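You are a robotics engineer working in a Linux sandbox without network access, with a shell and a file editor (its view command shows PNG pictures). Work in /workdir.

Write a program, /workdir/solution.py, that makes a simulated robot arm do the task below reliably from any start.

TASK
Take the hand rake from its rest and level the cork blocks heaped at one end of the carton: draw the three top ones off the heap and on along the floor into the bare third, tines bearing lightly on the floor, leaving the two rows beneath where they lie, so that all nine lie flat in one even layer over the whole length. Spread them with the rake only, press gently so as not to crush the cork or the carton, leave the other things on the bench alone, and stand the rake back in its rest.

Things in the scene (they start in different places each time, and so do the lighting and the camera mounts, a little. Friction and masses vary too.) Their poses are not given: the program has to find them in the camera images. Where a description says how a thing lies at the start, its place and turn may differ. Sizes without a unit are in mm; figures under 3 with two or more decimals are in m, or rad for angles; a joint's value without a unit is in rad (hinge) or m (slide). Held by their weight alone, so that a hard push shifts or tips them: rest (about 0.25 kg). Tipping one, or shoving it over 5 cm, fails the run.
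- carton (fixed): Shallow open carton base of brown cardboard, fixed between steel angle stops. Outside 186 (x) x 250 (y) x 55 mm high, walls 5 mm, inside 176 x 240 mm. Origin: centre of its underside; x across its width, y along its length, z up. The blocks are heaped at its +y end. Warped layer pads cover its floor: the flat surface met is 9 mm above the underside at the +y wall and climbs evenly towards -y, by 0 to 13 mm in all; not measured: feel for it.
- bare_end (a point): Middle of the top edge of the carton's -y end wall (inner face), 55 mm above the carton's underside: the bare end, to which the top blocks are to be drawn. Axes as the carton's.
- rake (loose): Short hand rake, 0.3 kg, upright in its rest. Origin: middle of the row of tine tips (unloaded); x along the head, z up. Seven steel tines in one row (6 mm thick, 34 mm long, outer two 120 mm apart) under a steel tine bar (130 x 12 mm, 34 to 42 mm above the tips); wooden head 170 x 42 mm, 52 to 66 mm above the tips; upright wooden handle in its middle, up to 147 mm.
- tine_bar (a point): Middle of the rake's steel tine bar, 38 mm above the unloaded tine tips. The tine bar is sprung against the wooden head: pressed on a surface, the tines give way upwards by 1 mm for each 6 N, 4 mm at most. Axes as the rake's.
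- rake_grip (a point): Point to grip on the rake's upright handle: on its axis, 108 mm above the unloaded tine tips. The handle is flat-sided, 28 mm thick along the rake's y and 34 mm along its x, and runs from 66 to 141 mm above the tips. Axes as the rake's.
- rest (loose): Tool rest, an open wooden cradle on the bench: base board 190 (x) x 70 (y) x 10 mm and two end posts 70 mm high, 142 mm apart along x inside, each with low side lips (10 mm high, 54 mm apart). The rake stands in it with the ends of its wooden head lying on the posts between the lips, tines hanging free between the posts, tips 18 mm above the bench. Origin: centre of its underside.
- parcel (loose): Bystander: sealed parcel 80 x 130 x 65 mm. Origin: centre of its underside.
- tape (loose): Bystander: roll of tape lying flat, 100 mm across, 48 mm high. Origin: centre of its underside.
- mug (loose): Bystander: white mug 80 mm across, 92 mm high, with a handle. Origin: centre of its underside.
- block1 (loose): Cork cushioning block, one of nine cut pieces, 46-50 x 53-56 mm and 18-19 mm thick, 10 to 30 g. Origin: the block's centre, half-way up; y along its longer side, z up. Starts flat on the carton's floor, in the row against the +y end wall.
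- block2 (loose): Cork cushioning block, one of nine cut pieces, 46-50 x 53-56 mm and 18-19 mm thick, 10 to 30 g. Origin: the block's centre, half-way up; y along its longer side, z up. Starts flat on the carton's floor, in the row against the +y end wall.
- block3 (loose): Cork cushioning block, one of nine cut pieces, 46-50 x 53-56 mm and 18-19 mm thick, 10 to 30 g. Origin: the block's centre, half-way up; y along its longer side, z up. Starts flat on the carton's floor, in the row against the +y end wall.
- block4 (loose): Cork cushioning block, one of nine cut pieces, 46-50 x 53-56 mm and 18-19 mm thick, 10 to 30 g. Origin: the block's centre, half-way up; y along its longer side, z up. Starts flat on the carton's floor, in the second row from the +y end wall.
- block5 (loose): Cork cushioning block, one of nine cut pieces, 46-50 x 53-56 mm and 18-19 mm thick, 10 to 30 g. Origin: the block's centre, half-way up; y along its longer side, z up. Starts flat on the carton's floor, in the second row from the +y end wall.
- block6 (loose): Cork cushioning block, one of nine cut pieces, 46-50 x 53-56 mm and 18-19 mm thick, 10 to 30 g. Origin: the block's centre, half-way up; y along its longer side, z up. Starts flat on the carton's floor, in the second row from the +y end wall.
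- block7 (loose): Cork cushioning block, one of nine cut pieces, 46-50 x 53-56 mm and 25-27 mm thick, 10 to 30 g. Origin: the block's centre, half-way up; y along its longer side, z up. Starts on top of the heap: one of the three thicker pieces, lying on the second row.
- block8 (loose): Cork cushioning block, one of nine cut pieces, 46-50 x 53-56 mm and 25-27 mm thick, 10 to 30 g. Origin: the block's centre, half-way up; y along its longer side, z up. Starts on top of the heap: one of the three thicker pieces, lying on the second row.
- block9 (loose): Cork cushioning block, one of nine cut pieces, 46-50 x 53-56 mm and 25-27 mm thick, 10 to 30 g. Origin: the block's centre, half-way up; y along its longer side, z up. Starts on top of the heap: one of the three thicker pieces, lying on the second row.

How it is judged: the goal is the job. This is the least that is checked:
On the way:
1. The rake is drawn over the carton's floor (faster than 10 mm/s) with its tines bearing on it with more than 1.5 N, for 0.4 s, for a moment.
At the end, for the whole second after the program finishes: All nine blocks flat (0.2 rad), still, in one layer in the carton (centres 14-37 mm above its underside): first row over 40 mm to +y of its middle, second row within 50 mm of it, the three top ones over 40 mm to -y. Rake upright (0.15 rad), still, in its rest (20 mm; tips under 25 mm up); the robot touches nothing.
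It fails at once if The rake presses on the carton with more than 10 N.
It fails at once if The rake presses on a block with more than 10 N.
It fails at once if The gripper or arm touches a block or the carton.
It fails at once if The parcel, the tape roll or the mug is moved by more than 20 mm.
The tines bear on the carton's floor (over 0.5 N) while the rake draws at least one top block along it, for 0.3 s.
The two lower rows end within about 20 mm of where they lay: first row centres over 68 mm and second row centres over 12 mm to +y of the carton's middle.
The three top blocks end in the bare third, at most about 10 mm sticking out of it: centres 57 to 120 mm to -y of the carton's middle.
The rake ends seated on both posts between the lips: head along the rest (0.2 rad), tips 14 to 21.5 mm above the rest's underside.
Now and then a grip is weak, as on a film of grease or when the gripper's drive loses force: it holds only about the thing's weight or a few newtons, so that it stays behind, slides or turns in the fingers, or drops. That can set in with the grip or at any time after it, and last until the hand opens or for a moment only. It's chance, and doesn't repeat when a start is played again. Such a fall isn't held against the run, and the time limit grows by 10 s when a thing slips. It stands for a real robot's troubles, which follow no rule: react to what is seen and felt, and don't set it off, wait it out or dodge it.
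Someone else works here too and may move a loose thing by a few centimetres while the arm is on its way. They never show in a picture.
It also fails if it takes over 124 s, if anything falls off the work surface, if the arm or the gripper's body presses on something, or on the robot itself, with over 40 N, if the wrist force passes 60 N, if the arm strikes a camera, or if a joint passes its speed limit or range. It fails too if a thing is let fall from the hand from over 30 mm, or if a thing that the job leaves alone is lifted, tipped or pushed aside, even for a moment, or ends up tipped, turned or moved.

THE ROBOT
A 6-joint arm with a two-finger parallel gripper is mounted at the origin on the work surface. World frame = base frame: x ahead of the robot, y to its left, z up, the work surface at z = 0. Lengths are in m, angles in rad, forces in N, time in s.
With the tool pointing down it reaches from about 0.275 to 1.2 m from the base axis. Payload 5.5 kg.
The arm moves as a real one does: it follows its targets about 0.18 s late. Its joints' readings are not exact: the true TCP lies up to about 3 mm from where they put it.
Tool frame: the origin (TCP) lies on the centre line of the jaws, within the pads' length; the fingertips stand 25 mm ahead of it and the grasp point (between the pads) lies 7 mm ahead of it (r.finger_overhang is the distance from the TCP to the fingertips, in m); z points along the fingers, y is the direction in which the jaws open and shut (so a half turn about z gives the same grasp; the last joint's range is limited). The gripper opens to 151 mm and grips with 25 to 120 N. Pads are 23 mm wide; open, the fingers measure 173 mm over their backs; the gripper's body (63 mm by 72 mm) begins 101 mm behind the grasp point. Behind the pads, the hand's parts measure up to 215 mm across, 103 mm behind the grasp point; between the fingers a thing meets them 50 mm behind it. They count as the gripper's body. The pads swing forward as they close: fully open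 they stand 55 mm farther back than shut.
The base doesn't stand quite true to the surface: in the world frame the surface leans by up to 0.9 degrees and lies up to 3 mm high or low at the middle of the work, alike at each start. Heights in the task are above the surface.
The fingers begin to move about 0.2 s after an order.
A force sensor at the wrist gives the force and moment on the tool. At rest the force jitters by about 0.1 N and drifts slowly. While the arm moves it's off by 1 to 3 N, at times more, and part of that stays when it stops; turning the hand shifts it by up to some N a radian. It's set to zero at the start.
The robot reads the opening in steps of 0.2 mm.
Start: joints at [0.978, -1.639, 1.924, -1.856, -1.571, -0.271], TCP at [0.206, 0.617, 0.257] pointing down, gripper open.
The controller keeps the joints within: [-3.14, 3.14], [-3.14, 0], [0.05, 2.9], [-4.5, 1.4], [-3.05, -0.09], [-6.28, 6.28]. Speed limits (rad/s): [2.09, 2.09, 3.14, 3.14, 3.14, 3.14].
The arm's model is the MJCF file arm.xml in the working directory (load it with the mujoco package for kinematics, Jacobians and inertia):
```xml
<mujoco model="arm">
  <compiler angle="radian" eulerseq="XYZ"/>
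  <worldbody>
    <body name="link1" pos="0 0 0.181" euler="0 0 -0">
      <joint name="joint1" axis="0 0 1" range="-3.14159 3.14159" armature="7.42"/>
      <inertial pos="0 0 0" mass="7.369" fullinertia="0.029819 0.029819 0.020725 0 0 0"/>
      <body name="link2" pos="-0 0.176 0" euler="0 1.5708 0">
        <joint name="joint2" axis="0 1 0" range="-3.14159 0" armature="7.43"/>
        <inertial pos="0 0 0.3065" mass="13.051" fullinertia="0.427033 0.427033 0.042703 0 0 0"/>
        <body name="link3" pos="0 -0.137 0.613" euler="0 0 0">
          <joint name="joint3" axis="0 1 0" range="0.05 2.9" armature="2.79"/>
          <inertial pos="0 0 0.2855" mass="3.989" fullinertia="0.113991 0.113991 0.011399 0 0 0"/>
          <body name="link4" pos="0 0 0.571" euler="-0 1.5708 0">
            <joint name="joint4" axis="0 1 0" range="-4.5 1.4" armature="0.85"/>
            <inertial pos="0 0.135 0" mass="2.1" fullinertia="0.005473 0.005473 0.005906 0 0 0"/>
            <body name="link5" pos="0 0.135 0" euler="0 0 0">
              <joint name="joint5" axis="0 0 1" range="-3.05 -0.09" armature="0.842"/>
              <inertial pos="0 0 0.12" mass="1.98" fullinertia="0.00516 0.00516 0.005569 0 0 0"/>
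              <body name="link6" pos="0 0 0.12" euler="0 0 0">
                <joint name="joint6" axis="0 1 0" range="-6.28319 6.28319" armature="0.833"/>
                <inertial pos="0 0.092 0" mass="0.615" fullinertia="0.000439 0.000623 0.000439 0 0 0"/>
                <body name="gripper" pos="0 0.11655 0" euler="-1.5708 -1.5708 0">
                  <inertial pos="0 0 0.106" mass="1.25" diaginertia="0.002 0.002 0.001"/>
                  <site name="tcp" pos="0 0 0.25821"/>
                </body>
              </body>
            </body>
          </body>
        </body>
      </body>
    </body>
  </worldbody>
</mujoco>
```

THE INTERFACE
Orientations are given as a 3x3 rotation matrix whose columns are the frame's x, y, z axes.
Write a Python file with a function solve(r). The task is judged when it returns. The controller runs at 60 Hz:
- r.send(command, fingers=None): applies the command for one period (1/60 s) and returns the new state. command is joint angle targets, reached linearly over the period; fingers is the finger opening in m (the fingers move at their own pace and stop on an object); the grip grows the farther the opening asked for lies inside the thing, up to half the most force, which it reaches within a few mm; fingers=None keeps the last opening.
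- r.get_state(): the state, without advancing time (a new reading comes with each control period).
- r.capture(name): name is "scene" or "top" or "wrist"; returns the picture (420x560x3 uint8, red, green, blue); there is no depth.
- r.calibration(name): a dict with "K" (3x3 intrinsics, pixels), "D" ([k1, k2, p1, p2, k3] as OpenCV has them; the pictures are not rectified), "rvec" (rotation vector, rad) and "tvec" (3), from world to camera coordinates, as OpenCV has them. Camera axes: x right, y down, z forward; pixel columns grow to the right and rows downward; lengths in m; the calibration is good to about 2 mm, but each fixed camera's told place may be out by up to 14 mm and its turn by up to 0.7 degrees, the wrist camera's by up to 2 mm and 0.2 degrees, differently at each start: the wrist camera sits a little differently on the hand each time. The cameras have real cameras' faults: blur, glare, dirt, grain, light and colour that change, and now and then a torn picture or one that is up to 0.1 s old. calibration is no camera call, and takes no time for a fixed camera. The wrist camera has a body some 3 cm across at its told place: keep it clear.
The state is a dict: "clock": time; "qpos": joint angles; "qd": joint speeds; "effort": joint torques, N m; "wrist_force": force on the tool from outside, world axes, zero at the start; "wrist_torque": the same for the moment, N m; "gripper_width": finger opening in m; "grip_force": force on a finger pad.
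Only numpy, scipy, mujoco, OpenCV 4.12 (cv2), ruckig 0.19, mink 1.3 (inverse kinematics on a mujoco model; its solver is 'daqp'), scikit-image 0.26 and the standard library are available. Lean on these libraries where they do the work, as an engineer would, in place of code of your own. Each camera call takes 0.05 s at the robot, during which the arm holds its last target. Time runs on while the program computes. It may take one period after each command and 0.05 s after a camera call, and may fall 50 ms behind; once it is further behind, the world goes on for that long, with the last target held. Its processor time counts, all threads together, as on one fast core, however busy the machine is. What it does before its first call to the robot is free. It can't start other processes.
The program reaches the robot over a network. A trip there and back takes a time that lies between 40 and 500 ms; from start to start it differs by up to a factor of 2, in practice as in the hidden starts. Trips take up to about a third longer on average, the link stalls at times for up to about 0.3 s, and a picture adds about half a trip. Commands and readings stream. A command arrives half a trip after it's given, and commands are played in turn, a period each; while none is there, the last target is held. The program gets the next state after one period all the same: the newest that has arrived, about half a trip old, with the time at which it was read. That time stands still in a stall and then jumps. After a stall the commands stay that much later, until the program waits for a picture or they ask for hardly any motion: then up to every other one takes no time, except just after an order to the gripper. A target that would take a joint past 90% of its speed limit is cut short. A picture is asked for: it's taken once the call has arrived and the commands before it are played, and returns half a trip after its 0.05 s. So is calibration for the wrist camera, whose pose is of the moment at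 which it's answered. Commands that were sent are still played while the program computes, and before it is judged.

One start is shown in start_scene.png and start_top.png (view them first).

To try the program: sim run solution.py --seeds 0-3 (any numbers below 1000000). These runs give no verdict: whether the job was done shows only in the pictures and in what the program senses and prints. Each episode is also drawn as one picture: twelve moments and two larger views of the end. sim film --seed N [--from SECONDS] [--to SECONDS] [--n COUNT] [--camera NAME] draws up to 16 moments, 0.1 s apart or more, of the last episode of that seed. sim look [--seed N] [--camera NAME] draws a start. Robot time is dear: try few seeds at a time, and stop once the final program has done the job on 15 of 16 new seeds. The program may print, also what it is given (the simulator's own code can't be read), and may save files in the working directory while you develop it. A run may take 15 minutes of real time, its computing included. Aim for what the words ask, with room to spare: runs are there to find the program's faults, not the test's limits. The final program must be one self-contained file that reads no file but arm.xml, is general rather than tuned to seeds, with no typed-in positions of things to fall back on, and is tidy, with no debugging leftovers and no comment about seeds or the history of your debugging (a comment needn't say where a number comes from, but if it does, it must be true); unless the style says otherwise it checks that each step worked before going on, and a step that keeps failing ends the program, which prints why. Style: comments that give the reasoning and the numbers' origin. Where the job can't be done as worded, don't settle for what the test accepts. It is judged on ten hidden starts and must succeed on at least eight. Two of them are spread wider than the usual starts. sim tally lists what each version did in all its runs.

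View /workdir/start_scene.png

View /workdir/start_top.png

```bash
cd /workdir; ls -la; sim --help; sim run --help; sim look --help; sim film --help; nproc; python -V
```

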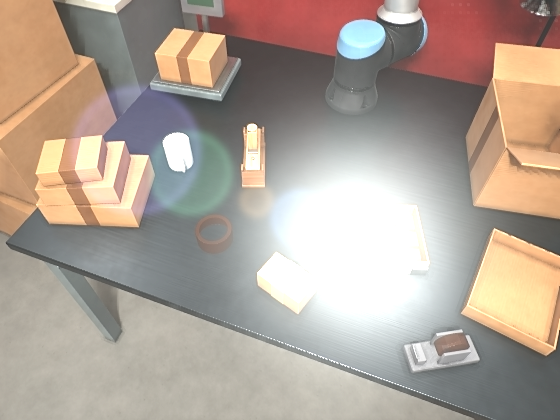

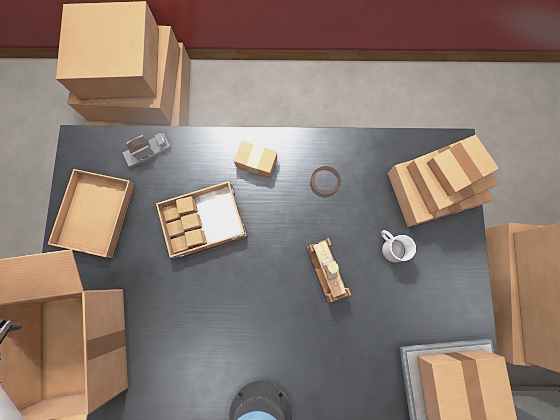

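```text
total 552
drwxr-xr-x  3 agent agent   4096 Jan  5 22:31 .
drwxr-xr-x 23 root  root    4096 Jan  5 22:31 ..
-rw-r--r--  1 agent agent   1917 Jan  1  1970 arm.xml
drwxr-xr-x  2 agent agent   4096 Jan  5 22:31 pics
-rw-r--r--  1 agent agent 247923 Jan  1  1970 start_scene.png
-rw-r--r--  1 agent agent 298330 Jan  1  1970 start_top.png
usage: sim [-h] {run,look,film,tally} ...

positional arguments:
  {run,look,film,tally}

options:
  -h, --help            show this help message and exit
usage: sim run [-h] [--seeds SEEDS] [--film] program

positional arguments:
  program

options:
  -h, --help     show this help message and exit
  --seeds SEEDS
  --film
usage: sim look [-h] [--seed SEED] [--camera CAMERA]

options:
  -h, --help       show this help message and exit
  --seed SEED
  --camera CAMERA
usage: sim film [-h] [--seed SEED] [--from START] [--to STOP] [--n N]
                [--camera CAMERA]

options:
  -h, --help       show this help message and exit
  --seed SEED
  --from START
  --to STOP
  --n N
  --camera CAMERA
4
Python 3.13.15
```

```bash
cd /workdir; for s in 0 1 2 3 4 5 6 7; do sim look --seed $s --camera top; done; sim look --seed 0 --camera wrist; sim look --seed 0; ls pics; sim tally
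```

```text
picture: /workdir/pics/look_1.png
picture: /workdir/pics/look_2.png
picture: /workdir/pics/look_3.png
picture: /workdir/pics/look_4.png
picture: /workdir/pics/look_5.png
picture: /workdir/pics/look_6.png
picture: /workdir/pics/look_7.png
picture: /workdir/pics/look_8.png
picture: /workdir/pics/look_9.png
picture: /workdir/pics/look_10.png
look_1.png
look_10.png
look_2.png
look_3.png
look_4.png
look_5.png
look_6.png
look_7.png
look_8.png
look_9.png
no runs yet
```

```bash
cd /workdir; python -c "
import cv2,numpy as np
I=[cv2.imread(f'pics/look_{i}.png') for i in range(1,11)]
print([i.shape for i in I])
cv2.imwrite('m.png',np.vstack([np.hstack(I[k*3:k*3+3]) for k in range(3)]))"
```

View /workdir/m.png

```text
[(420, 560, 3), (420, 560, 3), (420, 560, 3), (420, 560, 3), (420, 560, 3), (420, 560, 3), (420, 560, 3), (420, 560, 3), (420, 560, 3), (420, 560, 3)]
```

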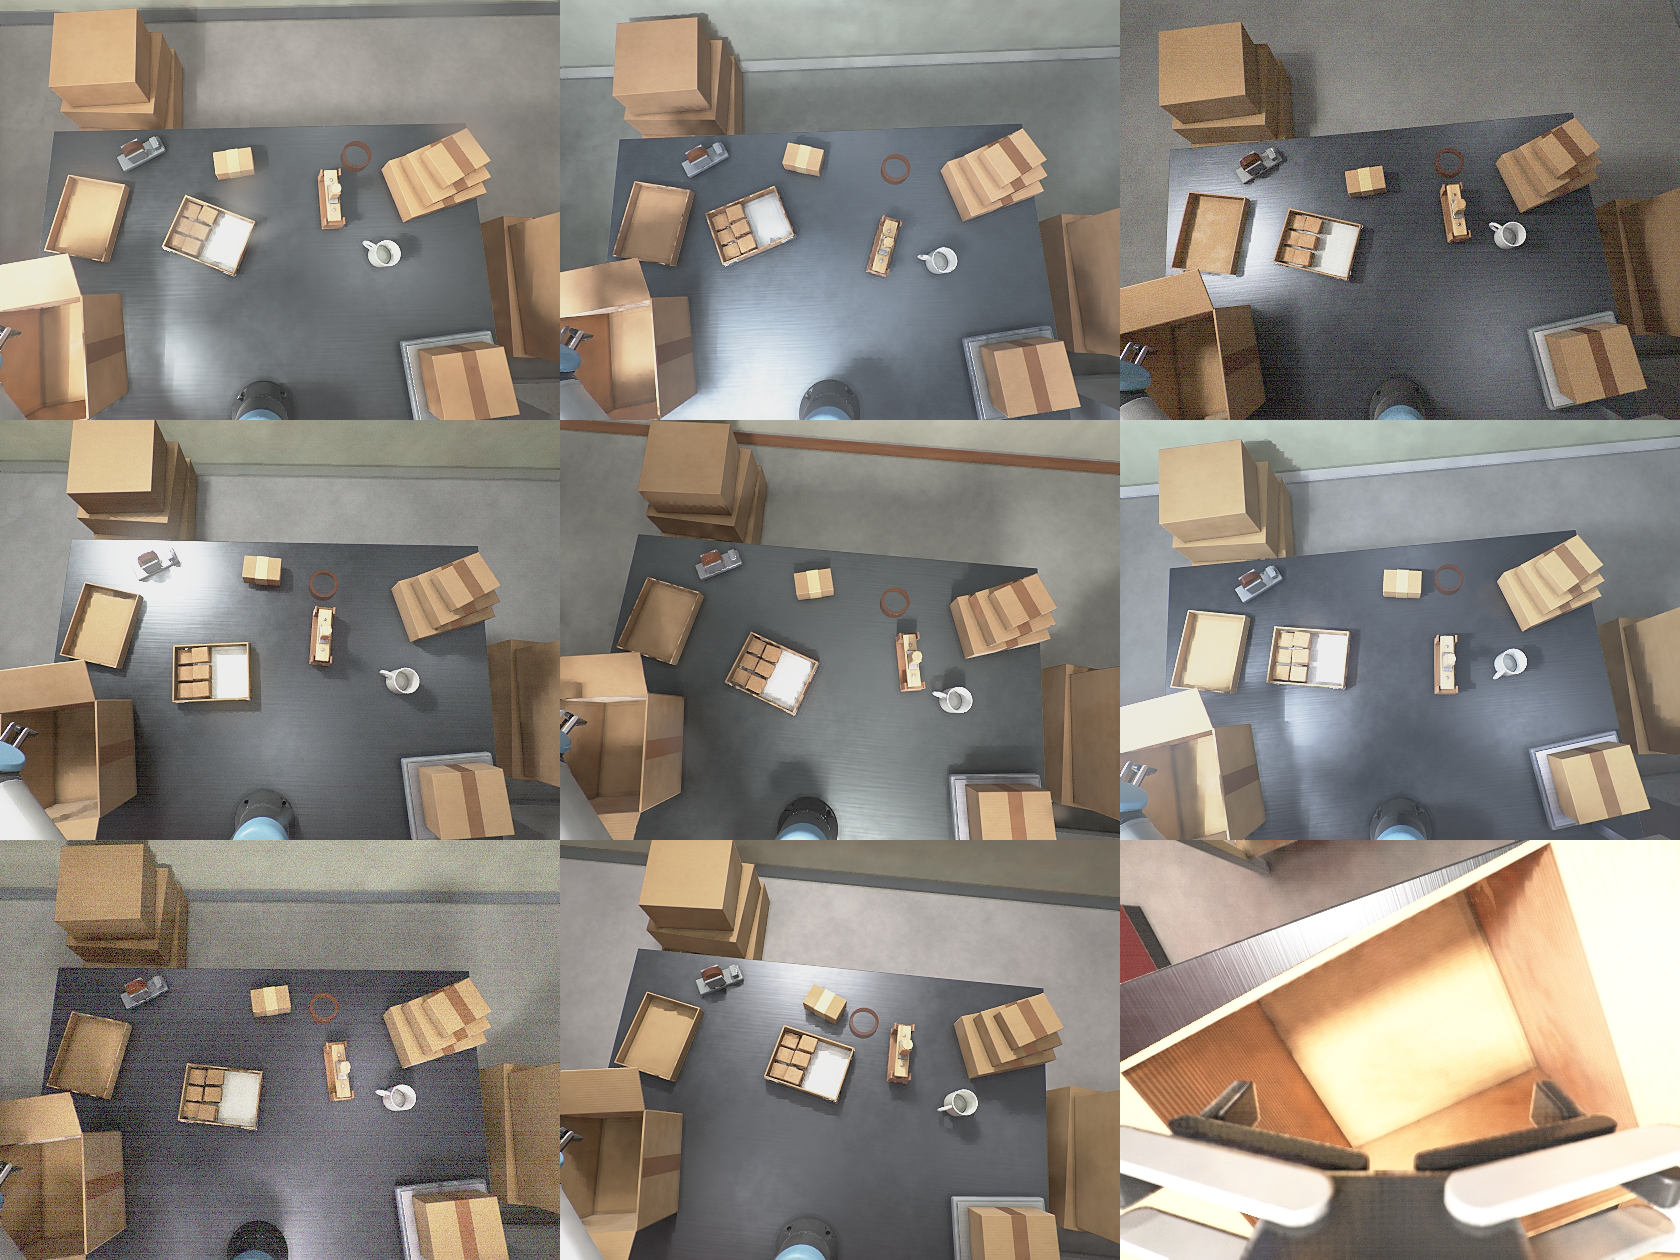

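```bash
cd /workdir; mkdir -p data; cat > p0.py <<'E'
import numpy as np, pickle, time
def solve(r):
    d={'s':r.get_state()}
    for c in ('top','scene','wrist'):
        d[c]=(r.capture(c),r.calibration(c)); print(c,r.get_state()['clock'])
    print(d['s'], r.finger_overhang, [a for a in dir(r) if a[0]!='_'])
    for c in ('top','scene','wrist'): print(c,d[c][1])
    pickle.dump(d,open('data/p0_%d.pkl'%(int(d['top'][0].sum())),'wb'))
E
time sim run p0.py --seeds 0-3; ls -la data pics
```

```text
seed 0: ran (3.28 s)
  peaks (forces smoothed over 0.04 s; joint_speed as a share of its limit): {'wrist_N': 0.03, 'joint_speed': 0.0}
  printed:
    top 0.4
    scene 0.9333
    wrist 1.8083
    {'clock': 0.0, 'qpos': array([ 0.97799639, -1.63870181,  1.92420689, -1.85629861, -1.57080123,
           -0.27100949]), 'qd': array([ 0.0015461 , -0.00073249, -0.00315274, -0.00122347, -0.00221207,
           -0.00018558]), 'effort': array([-3.34542133e-01, -4.03719711e+01, -4.71939282e+01, -4.54853781e+00,
           -4.68968354e-02,  6.75256044e-03]), 'wrist_force': array([0., 0., 0.]), 'wrist_torque': array([-7.81701398e-05, -1.09987884e-03,  6.65328149e-04]), 'grip_force': 0.0, 'gripper_width': 0.15086000000000002} 0.025 ['IKError', 'calibration', 'capture', 'finger_overhang', 'get_state', 'send']
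    top {'K': array([[360.22,   0.  , 279.5 ],
           [  0.  , 360.22, 209.5 ],
           [  0.  ,   0.  ,   1.  ]]), 'D': array([0., 0., 0., 0., 0.]), 'rvec': array([ 2.07678721, -2.14354004,  0.21261082]), 'tvec': array([-0.04460914,  0.63655601,  1.11495667])}
    scene {'K': array([[431.69875,   0.     , 276.805  ],
           [  0.     , 431.69875, 189.9875 ],
           [  0.     ,   0.     ,   1.     ]]), 'D': array([0., 0., 0., 0., 0.]), 'rvec': array([ 1.50292069,  2.17695   , -0.74060189]), 'tvec': array([ 0.25045966, -0.36588697,  1.60922502])}
    wrist {'K': array([[344.40875,   0.     , 280.52375],
           [  0.     , 343.49   , 205.86   ],
           [  0.     ,   0.     ,   1.     ]]), 'D': array([-5.138e-02,  5.328e-02, -5.100e-04,  6.000e-05, -1.712e-02]), 'rvec': array([-2.77536096,  0.45113395,  0.07517721]), 'tvec': array([-0.00353165,  0.54793644,  0.6721838 ])}
seed 1: ran (3.58 s)
  peaks (forces smoothed over 0.04 s; joint_speed as a share of its limit): {'wrist_N': 0.03, 'joint_speed': 0.0}
  printed:
    top 0.4167
    scene 1.0583
    wrist 2.0917
    {'clock': 0.0, 'qpos': array([ 0.97800081, -1.63869777,  1.92420073, -1.856303  , -1.57079998,
           -0.27099782]), 'qd': array([-0.00039905,  0.0006387 , -0.00273787, -0.00016986,  0.00320067,
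            0.00226875]), 'effort': array([-3.30857235e-01, -4.03942537e+01, -4.71855180e+01, -4.54601429e+00,
           -2.81194135e-02,  1.57795536e-02]), 'wrist_force': array([0., 0., 0.]), 'wrist_torque': array([0.01274822, 0.00849832, 0.00480367]), 'grip_force': 0.0, 'gripper_width': 0.15086000000000002} 0.025 ['IKError', 'calibration', 'capture', 'finger_overhang', 'get_state', 'send']
    top {'K': array([[360.22,   0.  , 279.5 ],
           [  0.  , 360.22, 209.5 ],
           [  0.  ,   0.  ,   1.  ]]), 'D': array([0., 0., 0., 0., 0.]), 'rvec': array([ 2.05763961, -2.14545479,  0.20939241]), 'tvec': array([-0.01548418,  0.62032342,  1.13171379])}
    scene {'K': array([[431.69875,   0.     , 276.805  ],
           [  0.     , 431.69875, 189.9875 ],
           [  0.     ,   0.     ,   1.     ]]), 'D': array([0., 0., 0., 0., 0.]), 'rvec': array([ 1.53723738,  2.13990173, -0.74097062]), 'tvec': array([ 0.23220825, -0.388864  ,  1.58118043])}
    wrist {'K': array([[344.40875,   0.     , 280.52375],
           [  0.     , 343.49   , 205.86   ],
           [  0.     ,   0.     ,   1.     ]]), 'D': array([-5.138e-02,  5.328e-02, -5.100e-04,  6.000e-05, -1.712e-02]), 'rvec': array([-2.77536102,  0.45113403,  0.07517706]), 'tvec': array([-0.00353338,  0.5479361 ,  0.67218438])}
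seed 2: ran (2.73 s)
  peaks (forces smoothed over 0.04 s; joint_speed as a share of its limit): {'wrist_N': 0.03, 'joint_speed': 0.0}
  printed:
    top 0.2833
    scene 0.6583
    wrist 1.3
    {'clock': 0.0, 'qpos': array([ 0.97800675, -1.63869761,  1.92420357, -1.85629902, -1.57080479,
           -0.27099428]), 'qd': array([-0.00074982, -0.0011175 ,  0.00145285,  0.00096209,  0.00183772,
           -0.00225388]), 'effort': array([-3.34481089e-01, -4.04092323e+01, -4.71945923e+01, -4.54887656e+00,
           -4.53549572e-02, -1.22847941e-02]), 'wrist_force': array([0., 0., 0.]), 'wrist_torque': array([-0.0001957 ,  0.00185204,  0.00139661]), 'grip_force': 0.0, 'gripper_width': 0.15086000000000002} 0.025 ['IKError', 'calibration', 'capture', 'finger_overhang', 'get_state', 'send']
    top {'K': array([[360.22,   0.  , 279.5 ],
           [  0.  , 360.22, 209.5 ],
           [  0.  ,   0.  ,   1.  ]]), 'D': array([0., 0., 0., 0., 0.]), 'rvec': array([ 1.99706828, -2.22045617,  0.23297676]), 'tvec': array([0.00503896, 0.64205413, 1.14252055])}
    scene {'K': array([[431.69875,   0.     , 276.805  ],
           [  0.     , 431.69875, 189.9875 ],
           [  0.     ,   0.     ,   1.     ]]), 'D': array([0., 0., 0., 0., 0.]), 'rvec': array([ 1.5126632 ,  2.17646135, -0.76877469]), 'tvec': array([ 0.26643172, -0.38572786,  1.60215165])}
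    wrist {'K': array([[344.40875,   0.     , 280.52375],
           [  0.     , 343.49   , 205.86   ],
           [  0.     ,   0.     ,   1.     ]]), 'D': array([-5.138e-02,  5.328e-02, -5.100e-04,  6.000e-05, -1.712e-02]), 'rvec': array([-2.77536083,  0.45113388,  0.07517693]), 'tvec': array([-0.00353703,  0.54793541,  0.67218586])}
seed 3: ran (3.43 s)
  peaks (forces smoothed over 0.04 s; joint_speed as a share of its limit): {'wrist_N': 0.03, 'joint_speed': 0.0}
  printed:
    top 0.4
    scene 1.0
    wrist 1.9583
    {'clock': 0.0, 'qpos': array([ 0.97800247, -1.63869841,  1.92419917, -1.85629952, -1.57079405,
           -0.27100014]), 'qd': array([-1.21305607e-03,  1.54826474e-03, -2.80519915e-05,  1.52201619e-03,
           -4.22348783e-04, -1.59332455e-03]), 'effort': array([-3.48703297e-01, -4.04343978e+01, -4.71984205e+01, -4.52981258e+00,
           -3.73363497e-02, -2.48130693e-03]), 'wrist_force': array([0., 0., 0.]), 'wrist_torque': array([-0.01003597,  0.00157191,  0.00765067]), 'grip_force': 0.0, 'gripper_width': 0.15086000000000002} 0.025 ['IKError', 'calibration', 'capture', 'finger_overhang', 'get_state', 'send']
    top {'K': array([[360.22,   0.  , 279.5 ],
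           [  0.  , 360.22, 209.5 ],
           [  0.  ,   0.  ,   1.  ]]), 'D': array([0., 0., 0., 0., 0.]), 'rvec': array([ 2.14678008, -2.09878532,  0.18097854]), 'tvec': array([-0.05661691,  0.61223032,  1.1590373 ])}
    scene {'K': array([[431.69875,   0.     , 276.805  ],
           [  0.     , 431.69875, 189.9875 ],
           [  0.     ,   0.     ,   1.     ]]), 'D': array([0., 0., 0., 0., 0.]), 'rvec': array([ 1.52085188,  2.17399494, -0.76188989]), 'tvec': array([ 0.27296938, -0.39062661,  1.60168659])}
    wrist {'K': array([[344.40875,   0.     , 280.52375],
           [  0.     , 343.49   , 205.86   ],
           [  0.     ,   0.     ,   1.     ]]), 'D': array([-5.138e-02,  5.328e-02, -5.100e-04,  6.000e-05, -1.712e-02]), 'rvec': array([-2.77536095,  0.45113404,  0.07517699]), 'tvec': array([-0.00353336,  0.54793574,  0.67218395])}
4 run
data:
total 8296
drwxr-xr-x 2 agent agent    4096 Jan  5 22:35 .
drwxr-xr-x 4 agent agent    4096 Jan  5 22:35 ..
-rw-r--r-- 1 agent agent 2118490 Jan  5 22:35 p0_74027946.pkl
-rw-r--r-- 1 agent agent 2118490 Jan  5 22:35 p0_89645789.pkl
-rw-r--r-- 1 agent agent 2118490 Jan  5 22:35 p0_93695392.pkl
-rw-r--r-- 1 agent agent 2118490 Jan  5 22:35 p0_94357023.pkl

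pics:
total 3820
drwxr-xr-x 2 agent agent   4096 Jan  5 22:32 .
drwxr-xr-x 4 agent agent   4096 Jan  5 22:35 ..
-rw-r--r-- 1 agent agent 291985 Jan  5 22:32 look_1.png
-rw-r--r-- 1 agent agent 553390 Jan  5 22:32 look_10.png
-rw-r--r-- 1 agent agent 312244 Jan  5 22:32 look_2.png
-rw-r--r-- 1 agent agent 516287 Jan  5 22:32 look_3.png
-rw-r--r-- 1 agent agent 395240 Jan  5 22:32 look_4.png
-rw-r--r-- 1 agent agent 306082 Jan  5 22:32 look_5.png
-rw-r--r-- 1 agent agent 294970 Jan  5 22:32 look_6.png
-rw-r--r-- 1 agent agent 565693 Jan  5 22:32 look_7.png
-rw-r--r-- 1 agent agent 299447 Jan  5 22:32 look_8.png
-rw-r--r-- 1 agent agent 339055 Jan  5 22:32 look_9.png

real	0m5.315s
user	0m0.022s
sys	0m0.011s
```

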